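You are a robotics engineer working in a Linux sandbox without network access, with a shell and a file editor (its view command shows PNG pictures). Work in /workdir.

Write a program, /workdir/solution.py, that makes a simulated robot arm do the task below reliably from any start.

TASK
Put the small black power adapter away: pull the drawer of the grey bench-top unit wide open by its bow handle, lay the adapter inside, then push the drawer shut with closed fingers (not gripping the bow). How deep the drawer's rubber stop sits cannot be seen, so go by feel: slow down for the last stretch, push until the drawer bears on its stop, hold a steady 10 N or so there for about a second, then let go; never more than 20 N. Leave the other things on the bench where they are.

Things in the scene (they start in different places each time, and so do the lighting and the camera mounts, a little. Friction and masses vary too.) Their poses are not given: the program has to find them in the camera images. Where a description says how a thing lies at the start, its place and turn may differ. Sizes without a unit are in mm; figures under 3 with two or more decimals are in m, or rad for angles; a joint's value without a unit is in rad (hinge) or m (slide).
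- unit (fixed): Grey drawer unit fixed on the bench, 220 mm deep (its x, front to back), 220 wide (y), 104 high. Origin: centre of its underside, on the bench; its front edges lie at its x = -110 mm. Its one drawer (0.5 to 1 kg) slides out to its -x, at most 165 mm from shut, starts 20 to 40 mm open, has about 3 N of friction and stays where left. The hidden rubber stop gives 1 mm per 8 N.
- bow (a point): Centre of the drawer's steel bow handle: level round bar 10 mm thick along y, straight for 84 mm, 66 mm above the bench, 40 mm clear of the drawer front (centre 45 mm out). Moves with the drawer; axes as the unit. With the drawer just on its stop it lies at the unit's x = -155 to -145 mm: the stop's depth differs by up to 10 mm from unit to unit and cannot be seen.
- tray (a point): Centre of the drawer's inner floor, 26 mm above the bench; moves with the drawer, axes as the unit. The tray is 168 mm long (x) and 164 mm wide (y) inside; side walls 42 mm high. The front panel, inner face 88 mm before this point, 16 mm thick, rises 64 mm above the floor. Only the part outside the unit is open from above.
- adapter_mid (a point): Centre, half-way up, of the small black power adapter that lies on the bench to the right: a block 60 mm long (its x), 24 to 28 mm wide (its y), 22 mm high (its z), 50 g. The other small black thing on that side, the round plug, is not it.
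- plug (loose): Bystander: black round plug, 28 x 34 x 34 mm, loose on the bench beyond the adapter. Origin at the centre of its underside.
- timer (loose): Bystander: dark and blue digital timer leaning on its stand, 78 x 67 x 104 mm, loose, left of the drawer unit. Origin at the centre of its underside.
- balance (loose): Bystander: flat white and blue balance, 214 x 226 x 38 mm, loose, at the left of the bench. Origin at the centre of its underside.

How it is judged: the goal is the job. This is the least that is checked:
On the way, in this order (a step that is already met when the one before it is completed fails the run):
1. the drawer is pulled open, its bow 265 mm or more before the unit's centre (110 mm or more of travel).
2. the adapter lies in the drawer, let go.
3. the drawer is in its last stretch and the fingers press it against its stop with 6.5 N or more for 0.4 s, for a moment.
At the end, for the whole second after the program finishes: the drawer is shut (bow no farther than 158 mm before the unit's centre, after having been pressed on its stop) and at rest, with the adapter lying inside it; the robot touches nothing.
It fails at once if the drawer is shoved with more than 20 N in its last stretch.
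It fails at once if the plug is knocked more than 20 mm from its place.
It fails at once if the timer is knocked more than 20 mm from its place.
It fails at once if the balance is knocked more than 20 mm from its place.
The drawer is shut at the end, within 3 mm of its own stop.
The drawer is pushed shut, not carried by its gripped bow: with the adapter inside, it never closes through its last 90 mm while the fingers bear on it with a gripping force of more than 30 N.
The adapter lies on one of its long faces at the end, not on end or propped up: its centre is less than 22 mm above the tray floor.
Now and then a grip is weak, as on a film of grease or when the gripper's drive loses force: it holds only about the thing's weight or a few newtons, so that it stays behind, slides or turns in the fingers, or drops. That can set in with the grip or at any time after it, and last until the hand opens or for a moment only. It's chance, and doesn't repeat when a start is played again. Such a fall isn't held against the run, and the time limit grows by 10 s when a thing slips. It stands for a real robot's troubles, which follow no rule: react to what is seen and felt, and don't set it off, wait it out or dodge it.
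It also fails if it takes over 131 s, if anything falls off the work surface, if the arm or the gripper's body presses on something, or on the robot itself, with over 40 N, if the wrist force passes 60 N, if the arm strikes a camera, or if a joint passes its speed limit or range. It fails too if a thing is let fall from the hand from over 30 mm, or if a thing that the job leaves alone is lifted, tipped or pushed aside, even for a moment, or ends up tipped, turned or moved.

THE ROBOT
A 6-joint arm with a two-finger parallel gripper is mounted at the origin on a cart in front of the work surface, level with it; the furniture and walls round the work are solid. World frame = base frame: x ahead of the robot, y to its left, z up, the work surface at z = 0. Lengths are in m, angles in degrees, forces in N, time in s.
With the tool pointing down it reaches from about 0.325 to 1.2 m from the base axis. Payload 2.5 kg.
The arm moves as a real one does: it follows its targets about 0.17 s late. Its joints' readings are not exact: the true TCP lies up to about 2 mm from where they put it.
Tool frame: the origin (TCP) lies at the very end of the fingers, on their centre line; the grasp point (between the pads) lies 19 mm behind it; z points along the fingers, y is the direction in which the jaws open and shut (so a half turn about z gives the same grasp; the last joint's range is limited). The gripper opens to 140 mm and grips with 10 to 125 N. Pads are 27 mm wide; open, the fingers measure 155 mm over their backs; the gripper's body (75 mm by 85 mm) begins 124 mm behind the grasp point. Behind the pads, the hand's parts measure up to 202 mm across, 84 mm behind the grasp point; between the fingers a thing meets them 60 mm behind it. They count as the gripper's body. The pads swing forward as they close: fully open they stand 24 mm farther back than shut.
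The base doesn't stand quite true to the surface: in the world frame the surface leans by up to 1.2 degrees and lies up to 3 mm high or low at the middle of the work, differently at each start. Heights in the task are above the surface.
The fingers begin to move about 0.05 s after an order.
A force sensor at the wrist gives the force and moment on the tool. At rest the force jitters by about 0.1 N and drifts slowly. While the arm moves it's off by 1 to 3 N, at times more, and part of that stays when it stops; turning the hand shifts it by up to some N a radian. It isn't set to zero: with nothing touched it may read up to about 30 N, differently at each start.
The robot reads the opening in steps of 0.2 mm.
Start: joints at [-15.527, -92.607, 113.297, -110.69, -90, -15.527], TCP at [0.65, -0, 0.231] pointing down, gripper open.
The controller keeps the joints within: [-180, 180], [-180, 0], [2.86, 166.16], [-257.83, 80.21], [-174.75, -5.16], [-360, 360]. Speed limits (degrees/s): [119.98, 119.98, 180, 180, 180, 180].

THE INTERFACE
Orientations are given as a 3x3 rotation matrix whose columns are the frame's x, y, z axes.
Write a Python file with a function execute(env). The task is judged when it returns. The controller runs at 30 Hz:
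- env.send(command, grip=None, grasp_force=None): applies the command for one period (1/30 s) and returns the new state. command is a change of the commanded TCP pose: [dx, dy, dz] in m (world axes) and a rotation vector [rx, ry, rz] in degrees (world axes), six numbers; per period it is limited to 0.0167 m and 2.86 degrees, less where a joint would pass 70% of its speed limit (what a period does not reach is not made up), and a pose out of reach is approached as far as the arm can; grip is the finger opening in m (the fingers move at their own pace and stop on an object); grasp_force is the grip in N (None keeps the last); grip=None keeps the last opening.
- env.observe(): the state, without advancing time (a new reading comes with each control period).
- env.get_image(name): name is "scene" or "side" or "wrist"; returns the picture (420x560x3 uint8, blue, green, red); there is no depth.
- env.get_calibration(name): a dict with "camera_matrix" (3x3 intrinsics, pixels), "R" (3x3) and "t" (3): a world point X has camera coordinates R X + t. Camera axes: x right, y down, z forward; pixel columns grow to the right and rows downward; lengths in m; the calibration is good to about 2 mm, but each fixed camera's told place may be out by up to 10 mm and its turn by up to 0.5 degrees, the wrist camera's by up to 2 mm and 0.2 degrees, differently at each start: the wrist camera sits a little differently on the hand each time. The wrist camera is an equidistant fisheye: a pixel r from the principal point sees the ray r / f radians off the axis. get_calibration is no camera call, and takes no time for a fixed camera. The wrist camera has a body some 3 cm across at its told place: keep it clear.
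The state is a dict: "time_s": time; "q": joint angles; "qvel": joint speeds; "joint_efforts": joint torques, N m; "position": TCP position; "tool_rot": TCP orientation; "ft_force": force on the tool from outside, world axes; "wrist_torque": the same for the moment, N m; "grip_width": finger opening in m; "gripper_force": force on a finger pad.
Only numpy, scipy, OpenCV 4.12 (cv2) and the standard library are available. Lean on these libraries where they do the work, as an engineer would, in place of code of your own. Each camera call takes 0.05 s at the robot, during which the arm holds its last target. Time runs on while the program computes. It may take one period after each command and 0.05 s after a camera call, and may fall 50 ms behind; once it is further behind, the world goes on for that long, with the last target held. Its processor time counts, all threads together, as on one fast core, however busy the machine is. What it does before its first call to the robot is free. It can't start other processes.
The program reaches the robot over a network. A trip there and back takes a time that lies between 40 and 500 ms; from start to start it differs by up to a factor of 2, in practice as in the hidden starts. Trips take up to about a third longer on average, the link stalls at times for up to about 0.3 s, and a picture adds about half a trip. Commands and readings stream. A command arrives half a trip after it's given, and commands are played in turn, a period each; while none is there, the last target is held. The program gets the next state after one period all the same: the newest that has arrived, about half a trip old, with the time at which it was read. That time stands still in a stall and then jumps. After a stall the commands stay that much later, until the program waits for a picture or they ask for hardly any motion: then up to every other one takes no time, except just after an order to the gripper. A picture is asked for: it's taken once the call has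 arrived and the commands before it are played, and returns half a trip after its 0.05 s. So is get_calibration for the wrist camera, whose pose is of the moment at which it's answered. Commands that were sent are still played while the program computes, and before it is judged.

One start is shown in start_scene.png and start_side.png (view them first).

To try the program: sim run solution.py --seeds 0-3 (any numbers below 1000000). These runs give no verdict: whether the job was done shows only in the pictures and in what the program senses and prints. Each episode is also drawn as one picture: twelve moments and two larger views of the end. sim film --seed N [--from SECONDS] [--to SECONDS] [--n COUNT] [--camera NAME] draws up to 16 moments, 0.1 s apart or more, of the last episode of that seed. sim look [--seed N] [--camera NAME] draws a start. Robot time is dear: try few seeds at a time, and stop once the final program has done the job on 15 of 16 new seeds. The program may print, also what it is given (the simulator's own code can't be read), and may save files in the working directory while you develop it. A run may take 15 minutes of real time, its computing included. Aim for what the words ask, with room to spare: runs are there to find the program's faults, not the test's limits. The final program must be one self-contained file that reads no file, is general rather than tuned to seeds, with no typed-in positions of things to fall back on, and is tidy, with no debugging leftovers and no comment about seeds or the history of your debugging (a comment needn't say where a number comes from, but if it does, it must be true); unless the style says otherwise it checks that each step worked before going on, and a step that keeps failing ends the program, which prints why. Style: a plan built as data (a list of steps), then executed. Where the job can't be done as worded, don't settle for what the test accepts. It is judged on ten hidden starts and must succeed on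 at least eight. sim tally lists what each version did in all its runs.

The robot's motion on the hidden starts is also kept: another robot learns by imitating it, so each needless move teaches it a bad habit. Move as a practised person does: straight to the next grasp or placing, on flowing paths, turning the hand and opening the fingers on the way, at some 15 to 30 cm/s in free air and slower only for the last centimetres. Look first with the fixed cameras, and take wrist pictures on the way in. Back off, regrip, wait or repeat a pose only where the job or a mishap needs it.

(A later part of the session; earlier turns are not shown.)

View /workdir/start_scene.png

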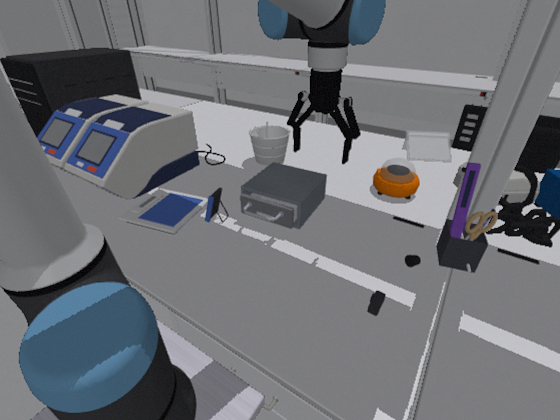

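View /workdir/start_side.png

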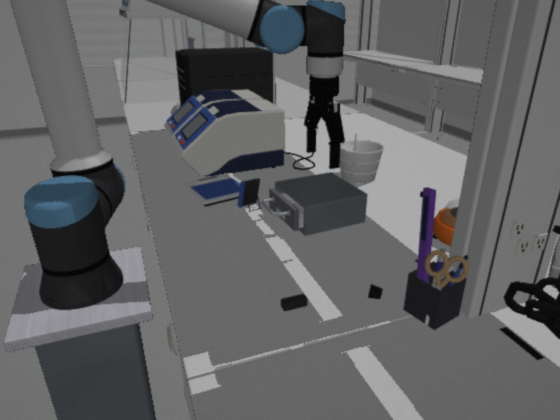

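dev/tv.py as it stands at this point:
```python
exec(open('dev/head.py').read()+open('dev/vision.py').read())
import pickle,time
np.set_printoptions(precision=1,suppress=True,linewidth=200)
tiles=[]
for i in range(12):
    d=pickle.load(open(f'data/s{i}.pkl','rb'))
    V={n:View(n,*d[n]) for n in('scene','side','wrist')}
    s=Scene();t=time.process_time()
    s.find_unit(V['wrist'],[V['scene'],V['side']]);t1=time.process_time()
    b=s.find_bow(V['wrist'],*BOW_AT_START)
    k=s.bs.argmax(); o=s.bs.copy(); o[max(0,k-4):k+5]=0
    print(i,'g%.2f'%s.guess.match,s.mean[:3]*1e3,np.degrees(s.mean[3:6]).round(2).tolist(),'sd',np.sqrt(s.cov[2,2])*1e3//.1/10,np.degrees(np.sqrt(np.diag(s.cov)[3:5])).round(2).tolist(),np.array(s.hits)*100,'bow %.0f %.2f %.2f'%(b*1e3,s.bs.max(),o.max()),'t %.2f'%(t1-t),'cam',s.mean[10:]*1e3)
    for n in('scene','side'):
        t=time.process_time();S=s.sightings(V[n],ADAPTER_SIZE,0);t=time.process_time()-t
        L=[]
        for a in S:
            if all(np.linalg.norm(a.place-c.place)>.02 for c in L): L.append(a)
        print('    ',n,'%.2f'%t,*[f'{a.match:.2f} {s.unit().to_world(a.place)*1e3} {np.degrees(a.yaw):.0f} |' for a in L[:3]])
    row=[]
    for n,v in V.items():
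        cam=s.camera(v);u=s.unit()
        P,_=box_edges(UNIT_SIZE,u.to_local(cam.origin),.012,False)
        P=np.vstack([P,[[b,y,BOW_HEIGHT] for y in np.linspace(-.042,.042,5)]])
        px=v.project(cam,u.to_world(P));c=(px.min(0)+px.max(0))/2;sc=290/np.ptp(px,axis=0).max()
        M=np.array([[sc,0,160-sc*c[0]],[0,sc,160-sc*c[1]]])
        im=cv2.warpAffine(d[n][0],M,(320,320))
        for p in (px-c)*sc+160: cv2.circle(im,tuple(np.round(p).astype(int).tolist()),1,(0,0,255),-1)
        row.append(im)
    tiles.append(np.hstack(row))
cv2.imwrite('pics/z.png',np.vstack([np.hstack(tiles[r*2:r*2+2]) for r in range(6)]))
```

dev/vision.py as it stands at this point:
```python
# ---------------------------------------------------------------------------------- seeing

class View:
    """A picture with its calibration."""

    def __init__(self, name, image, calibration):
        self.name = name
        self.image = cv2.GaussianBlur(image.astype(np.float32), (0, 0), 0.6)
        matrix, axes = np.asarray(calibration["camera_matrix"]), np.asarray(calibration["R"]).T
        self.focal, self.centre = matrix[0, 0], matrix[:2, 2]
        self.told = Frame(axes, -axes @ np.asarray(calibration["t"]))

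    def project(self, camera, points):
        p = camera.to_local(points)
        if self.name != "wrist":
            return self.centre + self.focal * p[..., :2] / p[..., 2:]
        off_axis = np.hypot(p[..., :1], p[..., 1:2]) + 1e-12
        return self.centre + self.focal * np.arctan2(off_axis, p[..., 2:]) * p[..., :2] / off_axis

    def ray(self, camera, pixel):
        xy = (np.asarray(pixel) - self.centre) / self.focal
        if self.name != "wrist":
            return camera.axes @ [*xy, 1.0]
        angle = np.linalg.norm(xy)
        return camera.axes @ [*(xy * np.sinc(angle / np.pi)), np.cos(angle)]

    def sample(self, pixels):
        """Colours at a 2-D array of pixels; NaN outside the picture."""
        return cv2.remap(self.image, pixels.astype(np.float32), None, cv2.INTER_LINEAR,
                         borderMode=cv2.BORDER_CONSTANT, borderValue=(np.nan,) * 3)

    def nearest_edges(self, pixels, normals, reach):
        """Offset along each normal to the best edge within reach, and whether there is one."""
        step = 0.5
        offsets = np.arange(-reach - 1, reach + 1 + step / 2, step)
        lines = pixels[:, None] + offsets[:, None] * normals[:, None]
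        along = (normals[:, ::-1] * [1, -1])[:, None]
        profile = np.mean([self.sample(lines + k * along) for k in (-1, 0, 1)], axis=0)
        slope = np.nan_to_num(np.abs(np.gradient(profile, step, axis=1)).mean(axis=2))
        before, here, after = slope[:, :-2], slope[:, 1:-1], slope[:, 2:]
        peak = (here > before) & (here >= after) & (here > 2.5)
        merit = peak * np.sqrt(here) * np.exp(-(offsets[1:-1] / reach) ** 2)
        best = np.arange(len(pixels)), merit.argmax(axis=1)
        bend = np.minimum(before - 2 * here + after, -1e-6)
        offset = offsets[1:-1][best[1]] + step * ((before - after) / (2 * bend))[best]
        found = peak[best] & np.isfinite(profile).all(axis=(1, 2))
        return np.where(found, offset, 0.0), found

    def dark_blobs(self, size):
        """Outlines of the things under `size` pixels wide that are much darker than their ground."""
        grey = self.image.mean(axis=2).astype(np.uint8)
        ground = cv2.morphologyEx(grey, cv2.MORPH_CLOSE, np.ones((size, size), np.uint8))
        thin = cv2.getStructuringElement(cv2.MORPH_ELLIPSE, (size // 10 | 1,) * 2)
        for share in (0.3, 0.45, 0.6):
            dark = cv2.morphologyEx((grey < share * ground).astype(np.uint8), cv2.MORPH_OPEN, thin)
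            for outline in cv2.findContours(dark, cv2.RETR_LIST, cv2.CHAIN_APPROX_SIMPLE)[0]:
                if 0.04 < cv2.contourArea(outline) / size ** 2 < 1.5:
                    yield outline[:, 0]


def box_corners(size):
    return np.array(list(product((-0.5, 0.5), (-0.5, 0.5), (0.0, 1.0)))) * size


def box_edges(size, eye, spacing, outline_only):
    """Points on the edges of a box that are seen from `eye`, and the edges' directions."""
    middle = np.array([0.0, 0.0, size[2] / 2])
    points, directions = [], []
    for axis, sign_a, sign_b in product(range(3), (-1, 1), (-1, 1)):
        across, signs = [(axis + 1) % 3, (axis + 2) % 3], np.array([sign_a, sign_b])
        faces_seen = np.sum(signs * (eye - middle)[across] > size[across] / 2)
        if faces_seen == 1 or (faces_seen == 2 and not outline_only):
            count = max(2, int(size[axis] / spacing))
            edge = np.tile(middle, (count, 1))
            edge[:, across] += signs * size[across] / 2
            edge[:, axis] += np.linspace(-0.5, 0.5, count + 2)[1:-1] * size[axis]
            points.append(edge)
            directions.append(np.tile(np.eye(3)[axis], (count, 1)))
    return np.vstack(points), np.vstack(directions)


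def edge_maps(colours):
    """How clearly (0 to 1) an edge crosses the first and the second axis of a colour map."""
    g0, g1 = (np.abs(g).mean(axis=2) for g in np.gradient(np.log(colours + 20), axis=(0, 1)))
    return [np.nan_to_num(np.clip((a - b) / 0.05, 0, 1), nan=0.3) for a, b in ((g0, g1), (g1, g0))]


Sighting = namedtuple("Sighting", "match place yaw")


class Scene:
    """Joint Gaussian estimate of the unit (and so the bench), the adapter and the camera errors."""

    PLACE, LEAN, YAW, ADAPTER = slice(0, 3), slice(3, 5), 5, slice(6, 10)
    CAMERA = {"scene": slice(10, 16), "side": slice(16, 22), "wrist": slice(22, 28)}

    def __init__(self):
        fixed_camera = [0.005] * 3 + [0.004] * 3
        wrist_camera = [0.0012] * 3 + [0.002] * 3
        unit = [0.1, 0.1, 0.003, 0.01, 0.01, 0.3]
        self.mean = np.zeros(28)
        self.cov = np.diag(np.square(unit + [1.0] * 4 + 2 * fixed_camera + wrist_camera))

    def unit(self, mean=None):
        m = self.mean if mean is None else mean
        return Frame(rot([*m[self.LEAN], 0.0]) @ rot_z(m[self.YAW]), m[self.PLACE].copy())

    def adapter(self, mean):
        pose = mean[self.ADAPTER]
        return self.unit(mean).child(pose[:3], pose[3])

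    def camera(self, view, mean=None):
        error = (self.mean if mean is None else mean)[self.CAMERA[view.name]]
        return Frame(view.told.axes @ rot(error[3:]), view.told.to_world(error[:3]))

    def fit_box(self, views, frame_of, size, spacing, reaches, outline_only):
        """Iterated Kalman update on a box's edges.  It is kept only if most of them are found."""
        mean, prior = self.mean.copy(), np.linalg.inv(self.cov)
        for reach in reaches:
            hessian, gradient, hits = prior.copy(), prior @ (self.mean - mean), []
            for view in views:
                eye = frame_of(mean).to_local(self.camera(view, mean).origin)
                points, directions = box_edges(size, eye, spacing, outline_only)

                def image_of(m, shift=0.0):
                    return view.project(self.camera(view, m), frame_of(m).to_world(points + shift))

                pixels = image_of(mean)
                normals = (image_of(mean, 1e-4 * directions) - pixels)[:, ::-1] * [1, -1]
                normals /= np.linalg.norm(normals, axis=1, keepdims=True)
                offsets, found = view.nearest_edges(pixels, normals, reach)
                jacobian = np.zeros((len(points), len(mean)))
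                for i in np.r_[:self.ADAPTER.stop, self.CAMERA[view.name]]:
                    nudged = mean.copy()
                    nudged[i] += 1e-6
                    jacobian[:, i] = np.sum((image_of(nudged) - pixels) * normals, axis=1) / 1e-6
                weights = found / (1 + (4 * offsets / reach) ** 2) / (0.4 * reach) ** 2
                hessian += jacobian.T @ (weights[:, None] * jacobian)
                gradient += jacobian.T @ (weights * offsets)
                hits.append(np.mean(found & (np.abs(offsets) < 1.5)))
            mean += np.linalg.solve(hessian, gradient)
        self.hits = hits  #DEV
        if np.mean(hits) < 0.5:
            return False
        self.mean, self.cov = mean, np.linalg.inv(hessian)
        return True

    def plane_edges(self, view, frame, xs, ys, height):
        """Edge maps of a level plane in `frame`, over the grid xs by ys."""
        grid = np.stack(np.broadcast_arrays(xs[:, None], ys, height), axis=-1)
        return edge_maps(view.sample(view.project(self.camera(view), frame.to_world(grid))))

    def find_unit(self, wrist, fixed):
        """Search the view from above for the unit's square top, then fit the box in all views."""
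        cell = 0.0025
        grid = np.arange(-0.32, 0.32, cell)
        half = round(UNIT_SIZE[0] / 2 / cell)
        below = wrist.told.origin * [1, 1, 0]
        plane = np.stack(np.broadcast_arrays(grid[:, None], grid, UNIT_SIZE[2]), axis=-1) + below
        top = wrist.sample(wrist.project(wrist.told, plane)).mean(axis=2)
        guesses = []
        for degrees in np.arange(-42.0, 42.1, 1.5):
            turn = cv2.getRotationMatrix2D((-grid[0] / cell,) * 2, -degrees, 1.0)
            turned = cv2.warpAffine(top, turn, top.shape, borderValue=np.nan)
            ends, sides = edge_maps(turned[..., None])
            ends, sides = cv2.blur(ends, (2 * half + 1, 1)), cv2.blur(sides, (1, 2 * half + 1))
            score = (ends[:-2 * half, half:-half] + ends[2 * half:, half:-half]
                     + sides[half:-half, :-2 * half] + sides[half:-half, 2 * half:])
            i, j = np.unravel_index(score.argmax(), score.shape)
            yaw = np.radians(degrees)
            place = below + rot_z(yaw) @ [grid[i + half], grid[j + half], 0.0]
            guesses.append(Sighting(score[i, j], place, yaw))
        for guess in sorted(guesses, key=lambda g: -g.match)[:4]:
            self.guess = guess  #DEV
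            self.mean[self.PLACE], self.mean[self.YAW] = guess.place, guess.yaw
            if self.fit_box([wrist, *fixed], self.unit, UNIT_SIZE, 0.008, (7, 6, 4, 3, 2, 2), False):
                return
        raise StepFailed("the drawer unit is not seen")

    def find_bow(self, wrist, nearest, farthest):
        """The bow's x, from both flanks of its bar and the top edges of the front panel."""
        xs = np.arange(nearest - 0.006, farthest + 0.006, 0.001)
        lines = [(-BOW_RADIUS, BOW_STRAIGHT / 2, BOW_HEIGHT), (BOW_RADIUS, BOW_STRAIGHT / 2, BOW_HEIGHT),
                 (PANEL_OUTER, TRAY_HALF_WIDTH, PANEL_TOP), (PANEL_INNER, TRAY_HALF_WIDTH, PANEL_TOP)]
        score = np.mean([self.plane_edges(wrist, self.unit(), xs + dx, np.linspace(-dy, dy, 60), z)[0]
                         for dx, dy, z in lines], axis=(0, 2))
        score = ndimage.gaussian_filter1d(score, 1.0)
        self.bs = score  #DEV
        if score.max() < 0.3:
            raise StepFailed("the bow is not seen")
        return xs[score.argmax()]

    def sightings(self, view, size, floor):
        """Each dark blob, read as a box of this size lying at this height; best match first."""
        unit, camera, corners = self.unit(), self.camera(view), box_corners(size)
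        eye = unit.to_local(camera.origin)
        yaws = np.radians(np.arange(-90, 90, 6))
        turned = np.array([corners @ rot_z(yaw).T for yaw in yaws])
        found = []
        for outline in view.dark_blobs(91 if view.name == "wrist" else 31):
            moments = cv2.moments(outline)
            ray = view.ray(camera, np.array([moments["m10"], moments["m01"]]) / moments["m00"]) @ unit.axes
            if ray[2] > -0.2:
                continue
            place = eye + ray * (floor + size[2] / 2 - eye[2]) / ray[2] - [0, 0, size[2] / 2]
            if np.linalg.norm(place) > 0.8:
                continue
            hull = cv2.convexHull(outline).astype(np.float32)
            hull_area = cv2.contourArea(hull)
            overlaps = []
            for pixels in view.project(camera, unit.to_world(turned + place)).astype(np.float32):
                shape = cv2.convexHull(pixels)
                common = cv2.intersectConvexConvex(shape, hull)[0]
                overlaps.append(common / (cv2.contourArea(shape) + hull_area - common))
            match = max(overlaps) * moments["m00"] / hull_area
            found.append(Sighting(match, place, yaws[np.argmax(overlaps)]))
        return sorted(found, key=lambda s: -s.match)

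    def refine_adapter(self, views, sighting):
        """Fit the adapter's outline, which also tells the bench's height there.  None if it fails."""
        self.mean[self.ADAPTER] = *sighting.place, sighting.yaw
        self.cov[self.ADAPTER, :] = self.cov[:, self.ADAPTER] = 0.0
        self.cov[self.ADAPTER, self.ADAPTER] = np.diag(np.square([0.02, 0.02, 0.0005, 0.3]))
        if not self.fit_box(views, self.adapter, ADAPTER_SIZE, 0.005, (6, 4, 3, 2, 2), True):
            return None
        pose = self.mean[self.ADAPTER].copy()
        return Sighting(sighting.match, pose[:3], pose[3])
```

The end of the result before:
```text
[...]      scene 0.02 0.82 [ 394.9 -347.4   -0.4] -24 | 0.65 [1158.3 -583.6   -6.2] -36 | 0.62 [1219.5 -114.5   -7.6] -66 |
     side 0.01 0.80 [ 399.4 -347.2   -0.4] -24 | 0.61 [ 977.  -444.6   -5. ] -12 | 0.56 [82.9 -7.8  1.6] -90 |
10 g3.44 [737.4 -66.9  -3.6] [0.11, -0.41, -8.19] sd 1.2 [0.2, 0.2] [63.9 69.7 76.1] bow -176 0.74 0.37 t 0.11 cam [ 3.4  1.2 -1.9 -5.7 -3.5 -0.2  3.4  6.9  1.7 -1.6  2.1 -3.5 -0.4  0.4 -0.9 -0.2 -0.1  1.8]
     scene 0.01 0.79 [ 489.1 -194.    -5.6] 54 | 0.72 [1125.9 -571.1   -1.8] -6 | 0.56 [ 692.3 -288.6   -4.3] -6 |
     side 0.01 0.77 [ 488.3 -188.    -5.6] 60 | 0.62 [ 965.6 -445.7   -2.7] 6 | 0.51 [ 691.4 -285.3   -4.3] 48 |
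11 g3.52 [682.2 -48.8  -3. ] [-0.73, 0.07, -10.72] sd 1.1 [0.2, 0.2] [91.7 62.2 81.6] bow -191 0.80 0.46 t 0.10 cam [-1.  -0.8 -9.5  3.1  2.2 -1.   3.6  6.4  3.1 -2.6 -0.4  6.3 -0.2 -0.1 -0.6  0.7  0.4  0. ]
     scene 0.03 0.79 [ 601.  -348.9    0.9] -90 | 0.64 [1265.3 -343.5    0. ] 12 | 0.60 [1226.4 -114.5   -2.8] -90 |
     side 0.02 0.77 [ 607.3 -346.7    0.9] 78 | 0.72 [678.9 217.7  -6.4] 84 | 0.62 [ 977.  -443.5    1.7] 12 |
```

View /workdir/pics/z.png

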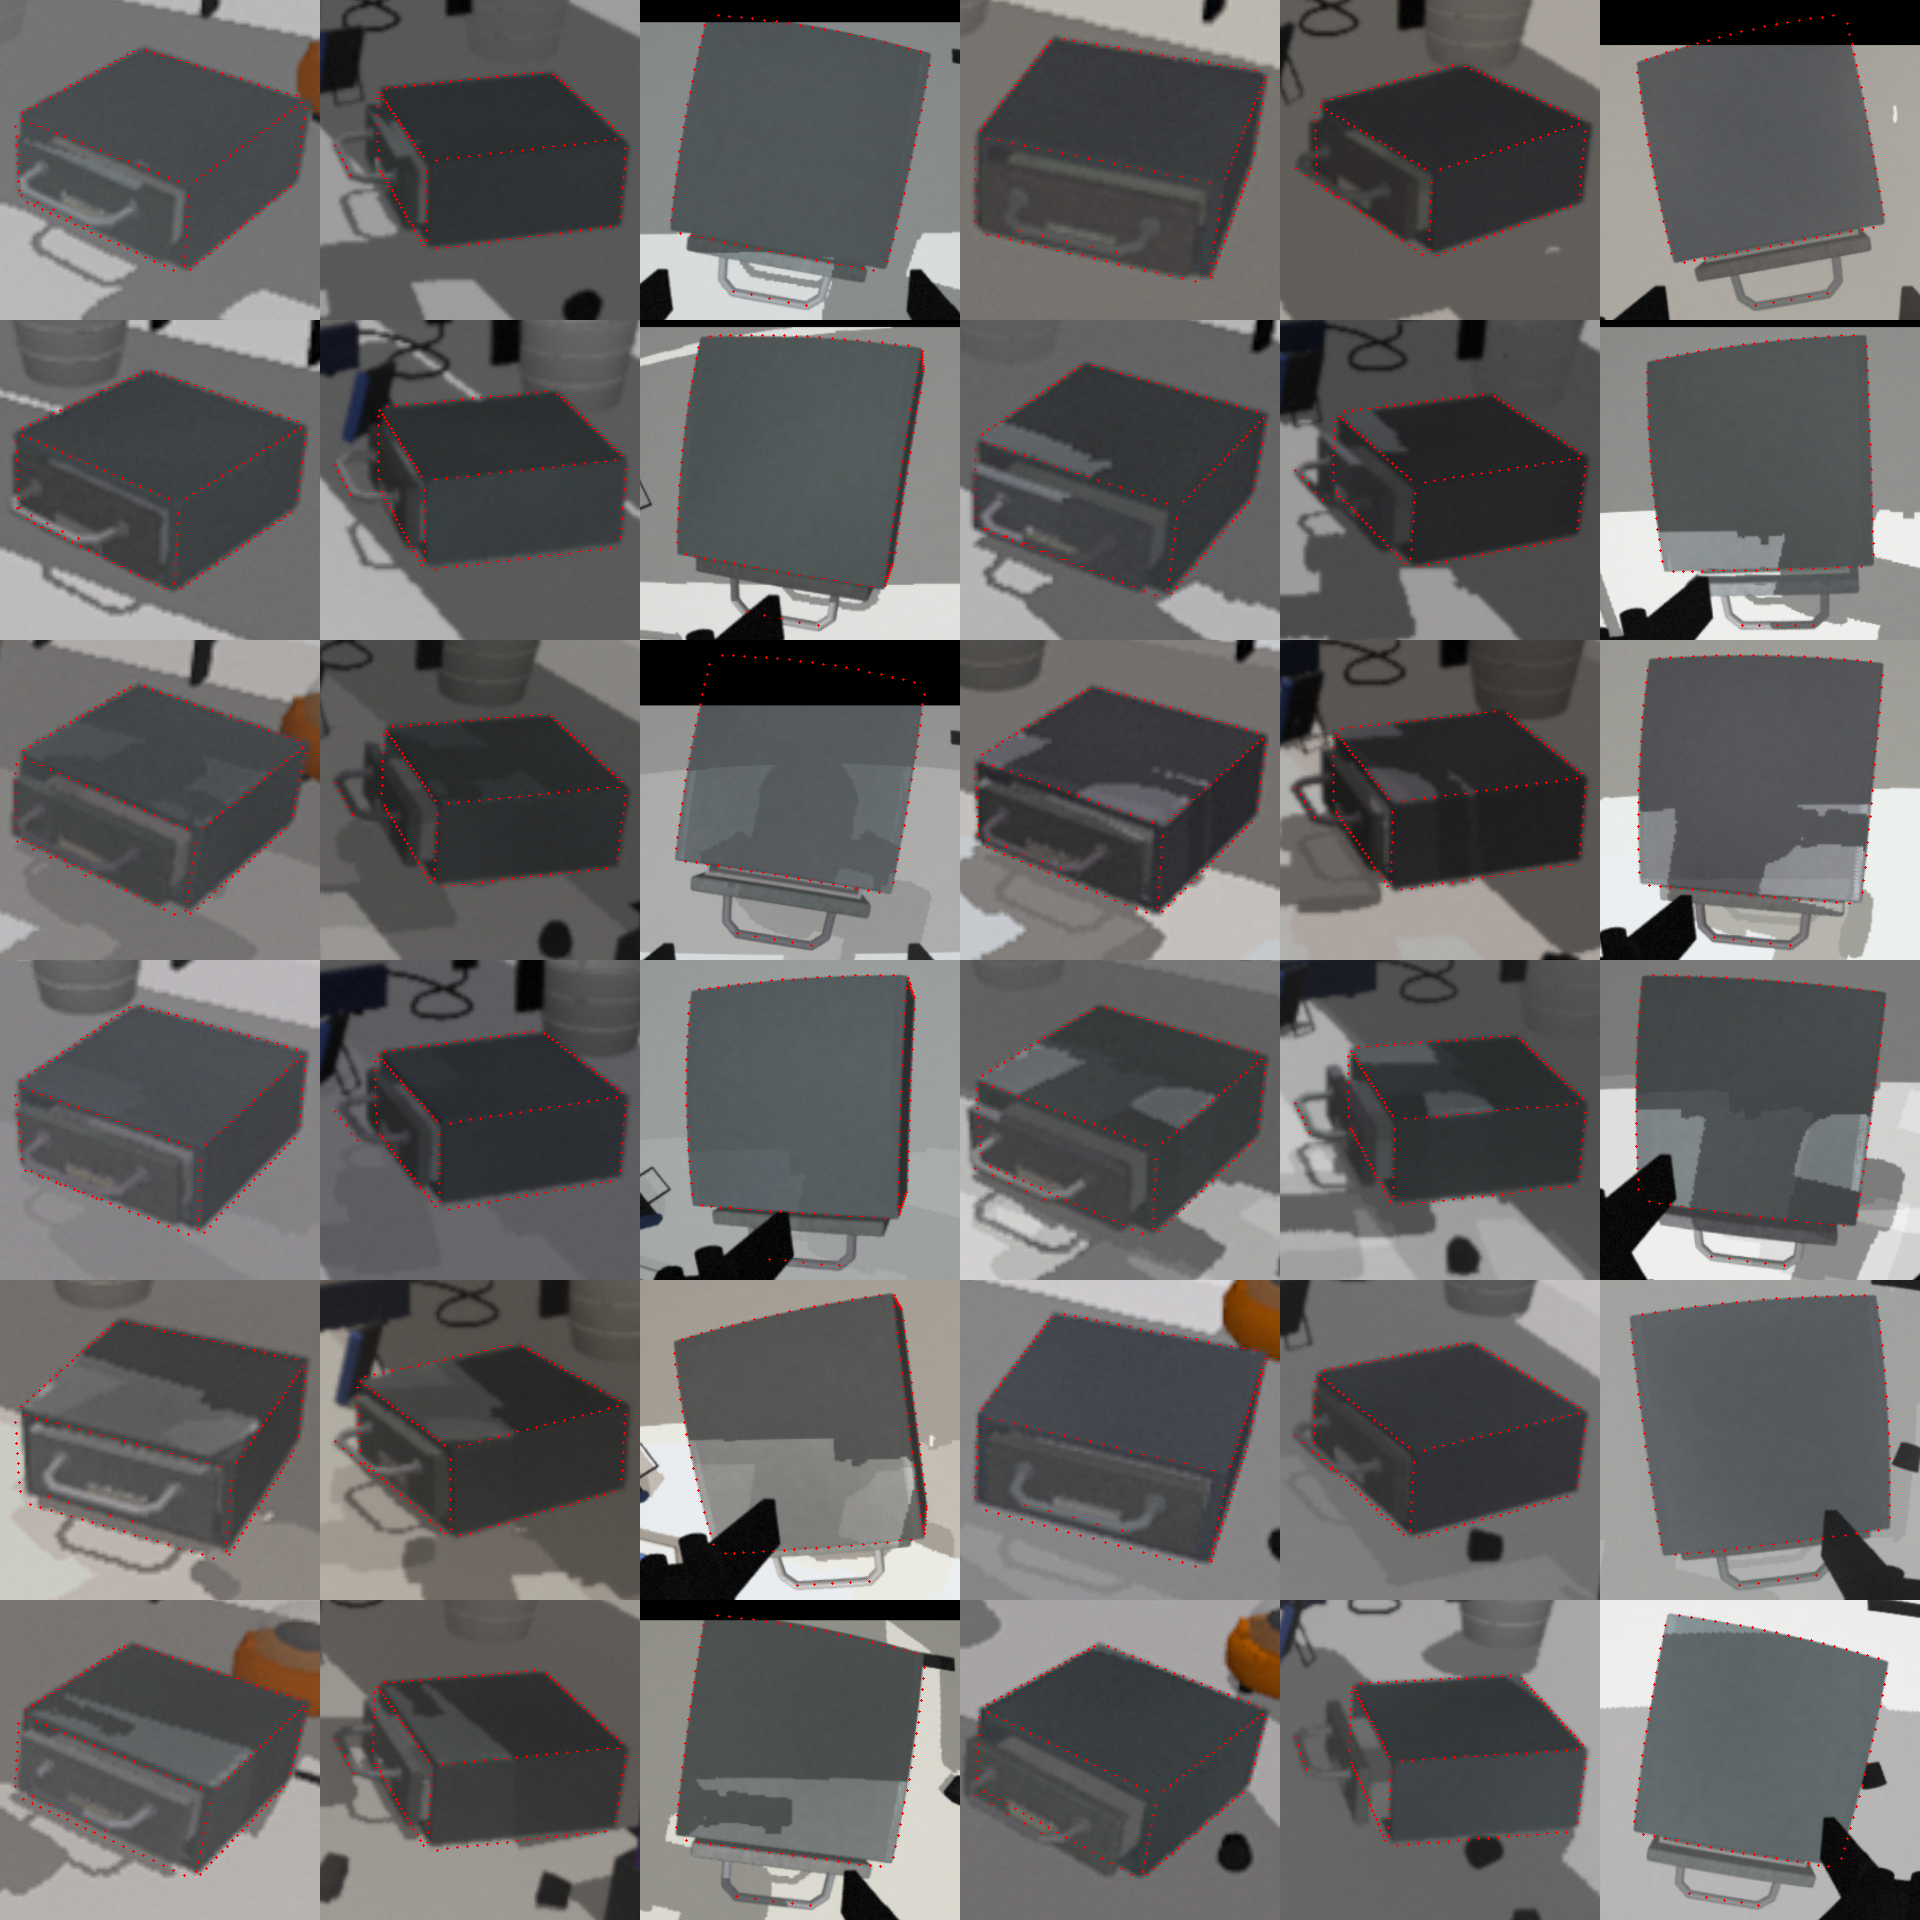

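```bash
cd /workdir; python3 - <<'E'
s=open('dev/vision.py').read()
s=s.replace('''def edge_maps(''','''def unit_edges(eye):
    """The unit's edges, without those of its front that the drawer hides."""
    points, directions = box_edges(UNIT_SIZE, eye, 0.008, outline_only=False)
    clear = (points[:, 0] > UNIT_FRONT + 1e-3) | (points[:, 2] > UNIT_SIZE[2] - 1e-3)
    return points[clear], directions[clear]


def adapter_edges(eye):
    return box_edges(ADAPTER_SIZE, eye, 0.004, outline_only=True)


def edge_maps(''',1)
s=s.replace("frame_of, size, spacing, reaches, outline_only)","frame_of, edges_from, reaches)").replace("box_edges(size, eye, spacing, outline_only)\n\n                def","edges_from(eye)\n\n                def")
s=s.replace("UNIT_SIZE, 0.008, (7, 6, 4, 3, 2, 2), False)","unit_edges, (8, 6, 4, 3, 2, 1.5, 1.5))").replace("ADAPTER_SIZE, 0.005, (6, 4, 3, 2, 2), True)","adapter_edges, (6, 4, 3, 2, 2))")
open('dev/vision.py','w').write(s)
t=open('dev/tv.py').read()
t=t.replace("P,_=box_edges(UNIT_SIZE,u.to_local(cam.origin),.012,False)","""P,T=unit_edges(u.to_local(cam.origin))
        px=v.project(cam,u.to_world(P));nn=(v.project(cam,u.to_world(P+1e-4*T))-px)[:,::-1]*[1,-1];nn/=np.linalg.norm(nn,axis=1)[:,None];nn*=np.sign(((px-px.mean(0))*nn).sum(1))[:,None]
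        o,f=v.nearest_edges(px,nn,3);key=[tuple(np.sign(np.round((p-[0,0,.052])*(1-t),4)).astype(int).tolist()) for p,t in zip(P,T)]
        print('      ',n,*['%s:%.2f'%(''.join('-0+'[a+1] for a in k),np.median(o[m])) for k in sorted(set(key)) for m in [f&np.array([q==k for q in key])] if m.sum()>5])""")
open('dev/tv.py','w').write(t)
E
OMP_NUM_THREADS=1 python3 dev/tv.py | cut -c1-150
```

```text
0 g3.35 [738.1  -1.    0.1] [-0.89, -0.14, -11.14] sd 1.1 [0.22, 0.2] [81.5 75.  77.7] bow -176 0.69 0.37 t 0.12 cam [ 3.9 -2.5  4.  -2.9 -3.3 -1.2  4
     scene 0.02 0.76 [ 539.4 -336.     4.8] 30 | 0.70 [1105.6 -570.3    9.8] -6 | 0.53 [ 683.1 -270.8    4.1] 30 |
     side 0.02 0.83 [ 541.6 -347.2    5. ] 42 | 0.61 [ 953.2 -460.4    7.7] 18 | 0.60 [ 681.3 -275.2    4.2] 54 |
       scene -0+:0.76 0--:-0.13 0++:-0.04 +-0:1.47 +0+:0.48
       side -0+:0.20 0--:-0.25 0++:-0.08 +-0:1.33 +0+:-0.05
       wrist -0+:0.47 0-+:-0.15 0++:-0.12 +0+:0.90
1 g3.14 [764.1  38.6  -5.2] [0.44, -0.75, 10.0] sd 1.1 [0.2, 0.17] [75.  92.6 77. ] bow -183 0.71 0.45 t 0.13 cam [-0.3 -5.9 -0.5 -3.2 -0.6 -1.9  0.3 
     scene 0.02 0.78 [ 582.8 -284.1  -10.1] 18 | 0.68 [1099.5 -199.7   -2.6] -6 | 0.65 [1197.  -107.5   -0.6] -78 |
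     side 0.02 0.80 [ 575.6 -276.5  -10.1] 24 | 0.69 [540.9 508.   -4.5] -78 | 0.60 [ 84.3  26.7 -14.2] 84 |
       scene -0+:0.15 0--:-0.25 0-+:0.40 0++:-0.11 +-0:0.03 +0+:0.14
       side -0+:0.11 0--:-1.06 0-+:0.16 0++:-0.39 +-0:1.69 +0+:0.06
       wrist -0+:-0.09 0-+:0.10 0++:0.06
2 g3.16 [745.3 125.   -3.2] [0.63, -0.92, -9.53] sd 1.1 [0.13, 0.19] [100.   79.1  94.6] bow -176 0.45 0.32 t 0.13 cam [ 9.2 -0.  -4.3 -1.1  2.1  1.8 
     scene 0.02 0.80 [ 444.  -221.6  -11.8] 66 | 0.60 [ 487.4 -249.7  -11.4] 30 | 0.57 [755.5 310.5  -1. ] 42 |
     side 0.02 0.84 [ 447.2 -222.9  -11.8] 78 | 0.61 [ 971.3 -447.2   -5.8] 6 | 0.61 [ 472.2 -280.7  -12. ] 78 |
       scene -0+:1.18 0--:-0.46 0++:-0.13 +-0:0.95 +0+:0.05
       side -0+:0.15 0--:-1.36 0-+:-0.03 0++:-0.15 +-0:0.64 +0+:-0.03
       wrist -0+:-0.42 0--:0.02 0-+:0.25 0++:0.37 +-0:-0.03 +0+:-0.42
3 g3.81 [733.1  82.8  -1.1] [0.31, -1.02, 1.98] sd 1.1 [0.18, 0.17] [95.4 71.6 59.5] bow -189 0.69 0.44 t 0.10 cam [ 3.5 -1.2 -5.7 -0.5  0.5  3.  -1.9
     scene 0.02 0.80 [ 512.1 -355.4   -7.4] 24 | 0.64 [188.2 278.   -9.8] -90 | 0.63 [657.6 153.4  -2.1] -66 |
     side 0.02 0.83 [ 511.9 -353.6   -7.4] 30 | 0.72 [132.   -5.5 -12.3] -84 | 0.61 [ 981.6 -441.     0.5] -6 |
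       scene -0+:0.26 0--:-0.62 0++:-0.10 +-0:0.16 +0+:0.04
       side -0+:0.06 0--:-1.59 0++:-0.18 +-0:-0.04 +0+:-0.00
       wrist -0+:-0.21 0-+:0.14 0++:0.16 +0+:-0.10
4 g2.79 [793.2  -0.4  -2.8] [-0.34, -0.05, -9.46] sd 1.1 [0.2, 0.2] [65.7 91.9 85.8] bow -188 0.83 0.41 t 0.11 cam [ 3.   0.6 -3.  -0.5  2.7 -4.   6.5
     scene 0.02 0.82 [ 442.7 -276.9   -1.4] 48 | 0.52 [ 730.5 -244.3   -1.4] 36 | 0.46 [1069.5 -639.9    1.3] -6 |
     side 0.02 0.85 [ 443.5 -271.5   -1.4] 54 | 0.67 [799.1 242.9  -4.2] 84 | 0.58 [ 969.1 -455.3    0.1] 0 |
       scene -0+:1.84 0--:-0.51 0-+:0.17 0++:0.06 +-0:0.47 +0+:-0.05
       side -0+:0.27 0--:-0.47 0-+:0.55 0++:-0.37 +-0:1.34 +0+:0.11
       wrist -0+:-0.03 0-+:-0.00 0++:-0.02
5 g3.66 [727.3  74.   -3.1] [0.84, 0.09, -4.9] sd 1.1 [0.15, 0.17] [100.   98.6  91.2] bow -175 0.77 0.33 t 0.13 cam [ 0.8  0.2 -5.5  0.1  2.  -1.1  2
     scene 0.02 0.79 [ 628.1 -347.2   -9.1] 54 | 0.73 [1161.8 -580.2  -13.4] -12 | 0.57 [ 686.5 -243.1   -7.7] 0 |
     side 0.02 0.83 [ 623.5 -349.1   -9.2] 54 | 0.73 [746.5 313.9   0.3] -42 | 0.67 [ 687.6 -238.3   -7.6] 42 |
       scene -0+:-0.01 0--:-0.79 0-+:0.18 0++:-0.06 +-0:0.09 +0+:-0.02
       side -0+:0.11 0--:-1.05 0-+:0.51 0++:0.03 +-0:0.19 +0+:-0.06
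       wrist -0+:0.10 0-+:-0.06 0++:-0.07 +0+:0.05
6 g3.85 [722.9 134.   -1.3] [0.4, -0.56, -2.86] sd 1.1 [0.13, 0.19] [100.   99.3  69.6] bow -181 0.54 0.37 t 0.10 cam [ 7.3  2.4 -0.3 -4.   0.   0.1  
     scene 0.02 0.88 [ 467.3 -347.9   -7.2] -54 | 0.62 [1238.8 -338.1    0.4] 0 | 0.55 [1200.  -103.1    1.7] -66 |
     side 0.02 0.83 [ 460.9 -331.7   -7.1] -54 | 0.80 [489.9 540.1  -0.7] -84 | 0.60 [87.9 22.2 -8.2] -84 |
       scene -0+:0.64 0--:-0.99 0-+:0.00 0++:-0.14 +-0:0.52 +0+:0.06
       side -0+:0.16 0--:-1.95 0++:-0.19 +-0:0.44 +0+:0.05
       wrist -0+:-0.06 0--:0.01 0-+:0.08 0++:0.06 +-0:-0.40 +0+:-0.01
7 g3.36 [662.   59.3  -0.7] [0.82, -0.72, -6.2] sd 1.1 [0.18, 0.17] [88.9 75.7 84.5] bow -189 0.76 0.38 t 0.13 cam [ 1.6 -1.2 -5.6  1.7  0.4 -4.2  5.4
     scene 0.02 0.83 [ 497.7 -334.9   -8.4] 78 | 0.61 [599.9 574.4   5.9] 48 | 0.54 [ 558.6 -178.    -5.4] 0 |
     side 0.02 0.77 [ 502.  -331.6   -8.3] 72 | 0.72 [571.3 718.6   7.6] 48 | 0.64 [ 975.5 -442.6   -4. ] 6 |
       scene -0+:2.55 0--:-0.38 0-+:0.36 0++:-0.06 +-0:0.42 +0+:-0.09
       side -0+:1.02 0--:-1.35 0-+:0.11 0++:-0.12 +-0:0.22 +0+:-0.01
       wrist -0+:-0.34 0-+:0.06 0++:0.14 +0+:-0.07
8 g3.36 [672.7 119.   -3.7] [-0.06, 0.25, 6.63] sd 1.1 [0.12, 0.16] [93.9 90.5 91.2] bow -170 0.45 0.32 t 0.12 cam [-1.5  1.6 -6.4 -3.2 -3.1  0.7 -2.6
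     scene 0.02 0.78 [ 556.2 -249.8   -2.8] -6 | 0.71 [602.5 397.7  -3.6] 36 | 0.63 [ 868.7 -459.1   -4. ] -6 |
     side 0.02 0.81 [ 550.2 -253.3   -2.8] -12 | 0.62 [ 976.1 -454.7   -4.4] -18 | 0.61 [120.5 -89.6  -1.1] -72 |
       scene -0+:-0.01 0--:-0.32 0-+:0.22 0++:-0.29 +-0:0.39 +0+:0.11
       side -0+:0.01 0--:-0.52 0-+:0.10 0++:-0.28 +-0:0.80 +0+:-0.07
       wrist -0+:0.04 0--:-0.03 0-+:0.10 0++:-0.02 +-0:-0.17 +0+:0.02
9 g3.49 [689.1 -60.6  -3. ] [0.22, -0.3, 6.37] sd 1.1 [0.18, 0.17] [88.9 98.  65.5] bow -170 0.47 0.34 t 0.12 cam [ 8.6 -3.6  6.1 -4.2 -0.9 -2.8  7.5 
     scene 0.02 0.82 [ 405.7 -348.4   -5.5] -24 | 0.65 [1154.5 -579.7   -2.5] -36 | 0.64 [1205.8 -115.7   -0.5] -72 |
     side 0.02 0.80 [ 406.3 -334.8   -5.5] -24 | 0.61 [ 975.2 -441.1   -2.9] -12 | 0.57 [89.2 10.6 -5.8] -90 |
       scene -0+:0.52 0--:-0.08 0-+:0.85 0++:-0.04 +-0:0.08 +0+:0.17
       side -0+:0.17 0--:-2.37 0-+:-0.01 0++:0.00 +-0:0.07 +0+:0.03
       wrist -0+:-0.01 0-+:0.01 0++:-0.05 +0+:0.02
10 g3.44 [736.7 -66.9  -4.3] [0.07, -0.19, -8.17] sd 1.1 [0.18, 0.19] [63.9 87.2 85.1] bow -175 0.75 0.37 t 0.13 cam [ 4.2  1.8 -0.7 -6.3 -3.9 -0.8  4
     scene 0.01 0.79 [ 487.9 -194.6   -5.3] 54 | 0.72 [1127.3 -571.    -3.6] -6 | 0.56 [ 691.4 -288.7   -4.7] -6 |
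     side 0.01 0.77 [ 487.9 -188.9   -5.3] 66 | 0.62 [ 965.8 -444.4   -4. ] 12 | 0.51 [ 691.1 -285.2   -4.7] 48 |
       scene -0+:0.98 0--:-0.58 0-+:0.06 0++:-0.17 +-0:0.70 +0+:0.13
       side -0+:0.11 0--:-1.14 0-+:-0.18 0++:0.01 +-0:0.40 +0+:-0.04
       wrist -0+:0.03 0-+:-0.64 0++:-0.03 +0+:2.90
11 g3.52 [682.5 -49.4  -3. ] [-0.99, -0.39, -10.85] sd 1.1 [0.18, 0.21] [93.5 68.9 86.5] bow -192 0.77 0.44 t 0.11 cam [ 2.7 -2.7 -7.4  2.2  0.8 -0.2 
     scene 0.02 0.78 [ 603.  -349.5    1.6] -90 | 0.63 [1251.2 -343.4    6. ] 12 | 0.62 [1216.2 -116.8    1.8] -90 |
     side 0.02 0.77 [ 607.8 -346.5    1.6] 78 | 0.72 [680.8 219.3  -7.7] 84 | 0.61 [ 972.2 -445.7    5.8] 12 |
       scene -0+:2.59 0--:-0.32 0++:-0.07 +-0:0.55 +0+:-0.03
       side -0+:0.18 0--:-1.63 0-+:0.04 0++:-0.03 +-0:0.48 +0+:0.04
       wrist -0+:1.05 0-+:-0.70 0++:-0.15 +0+:0.10
```

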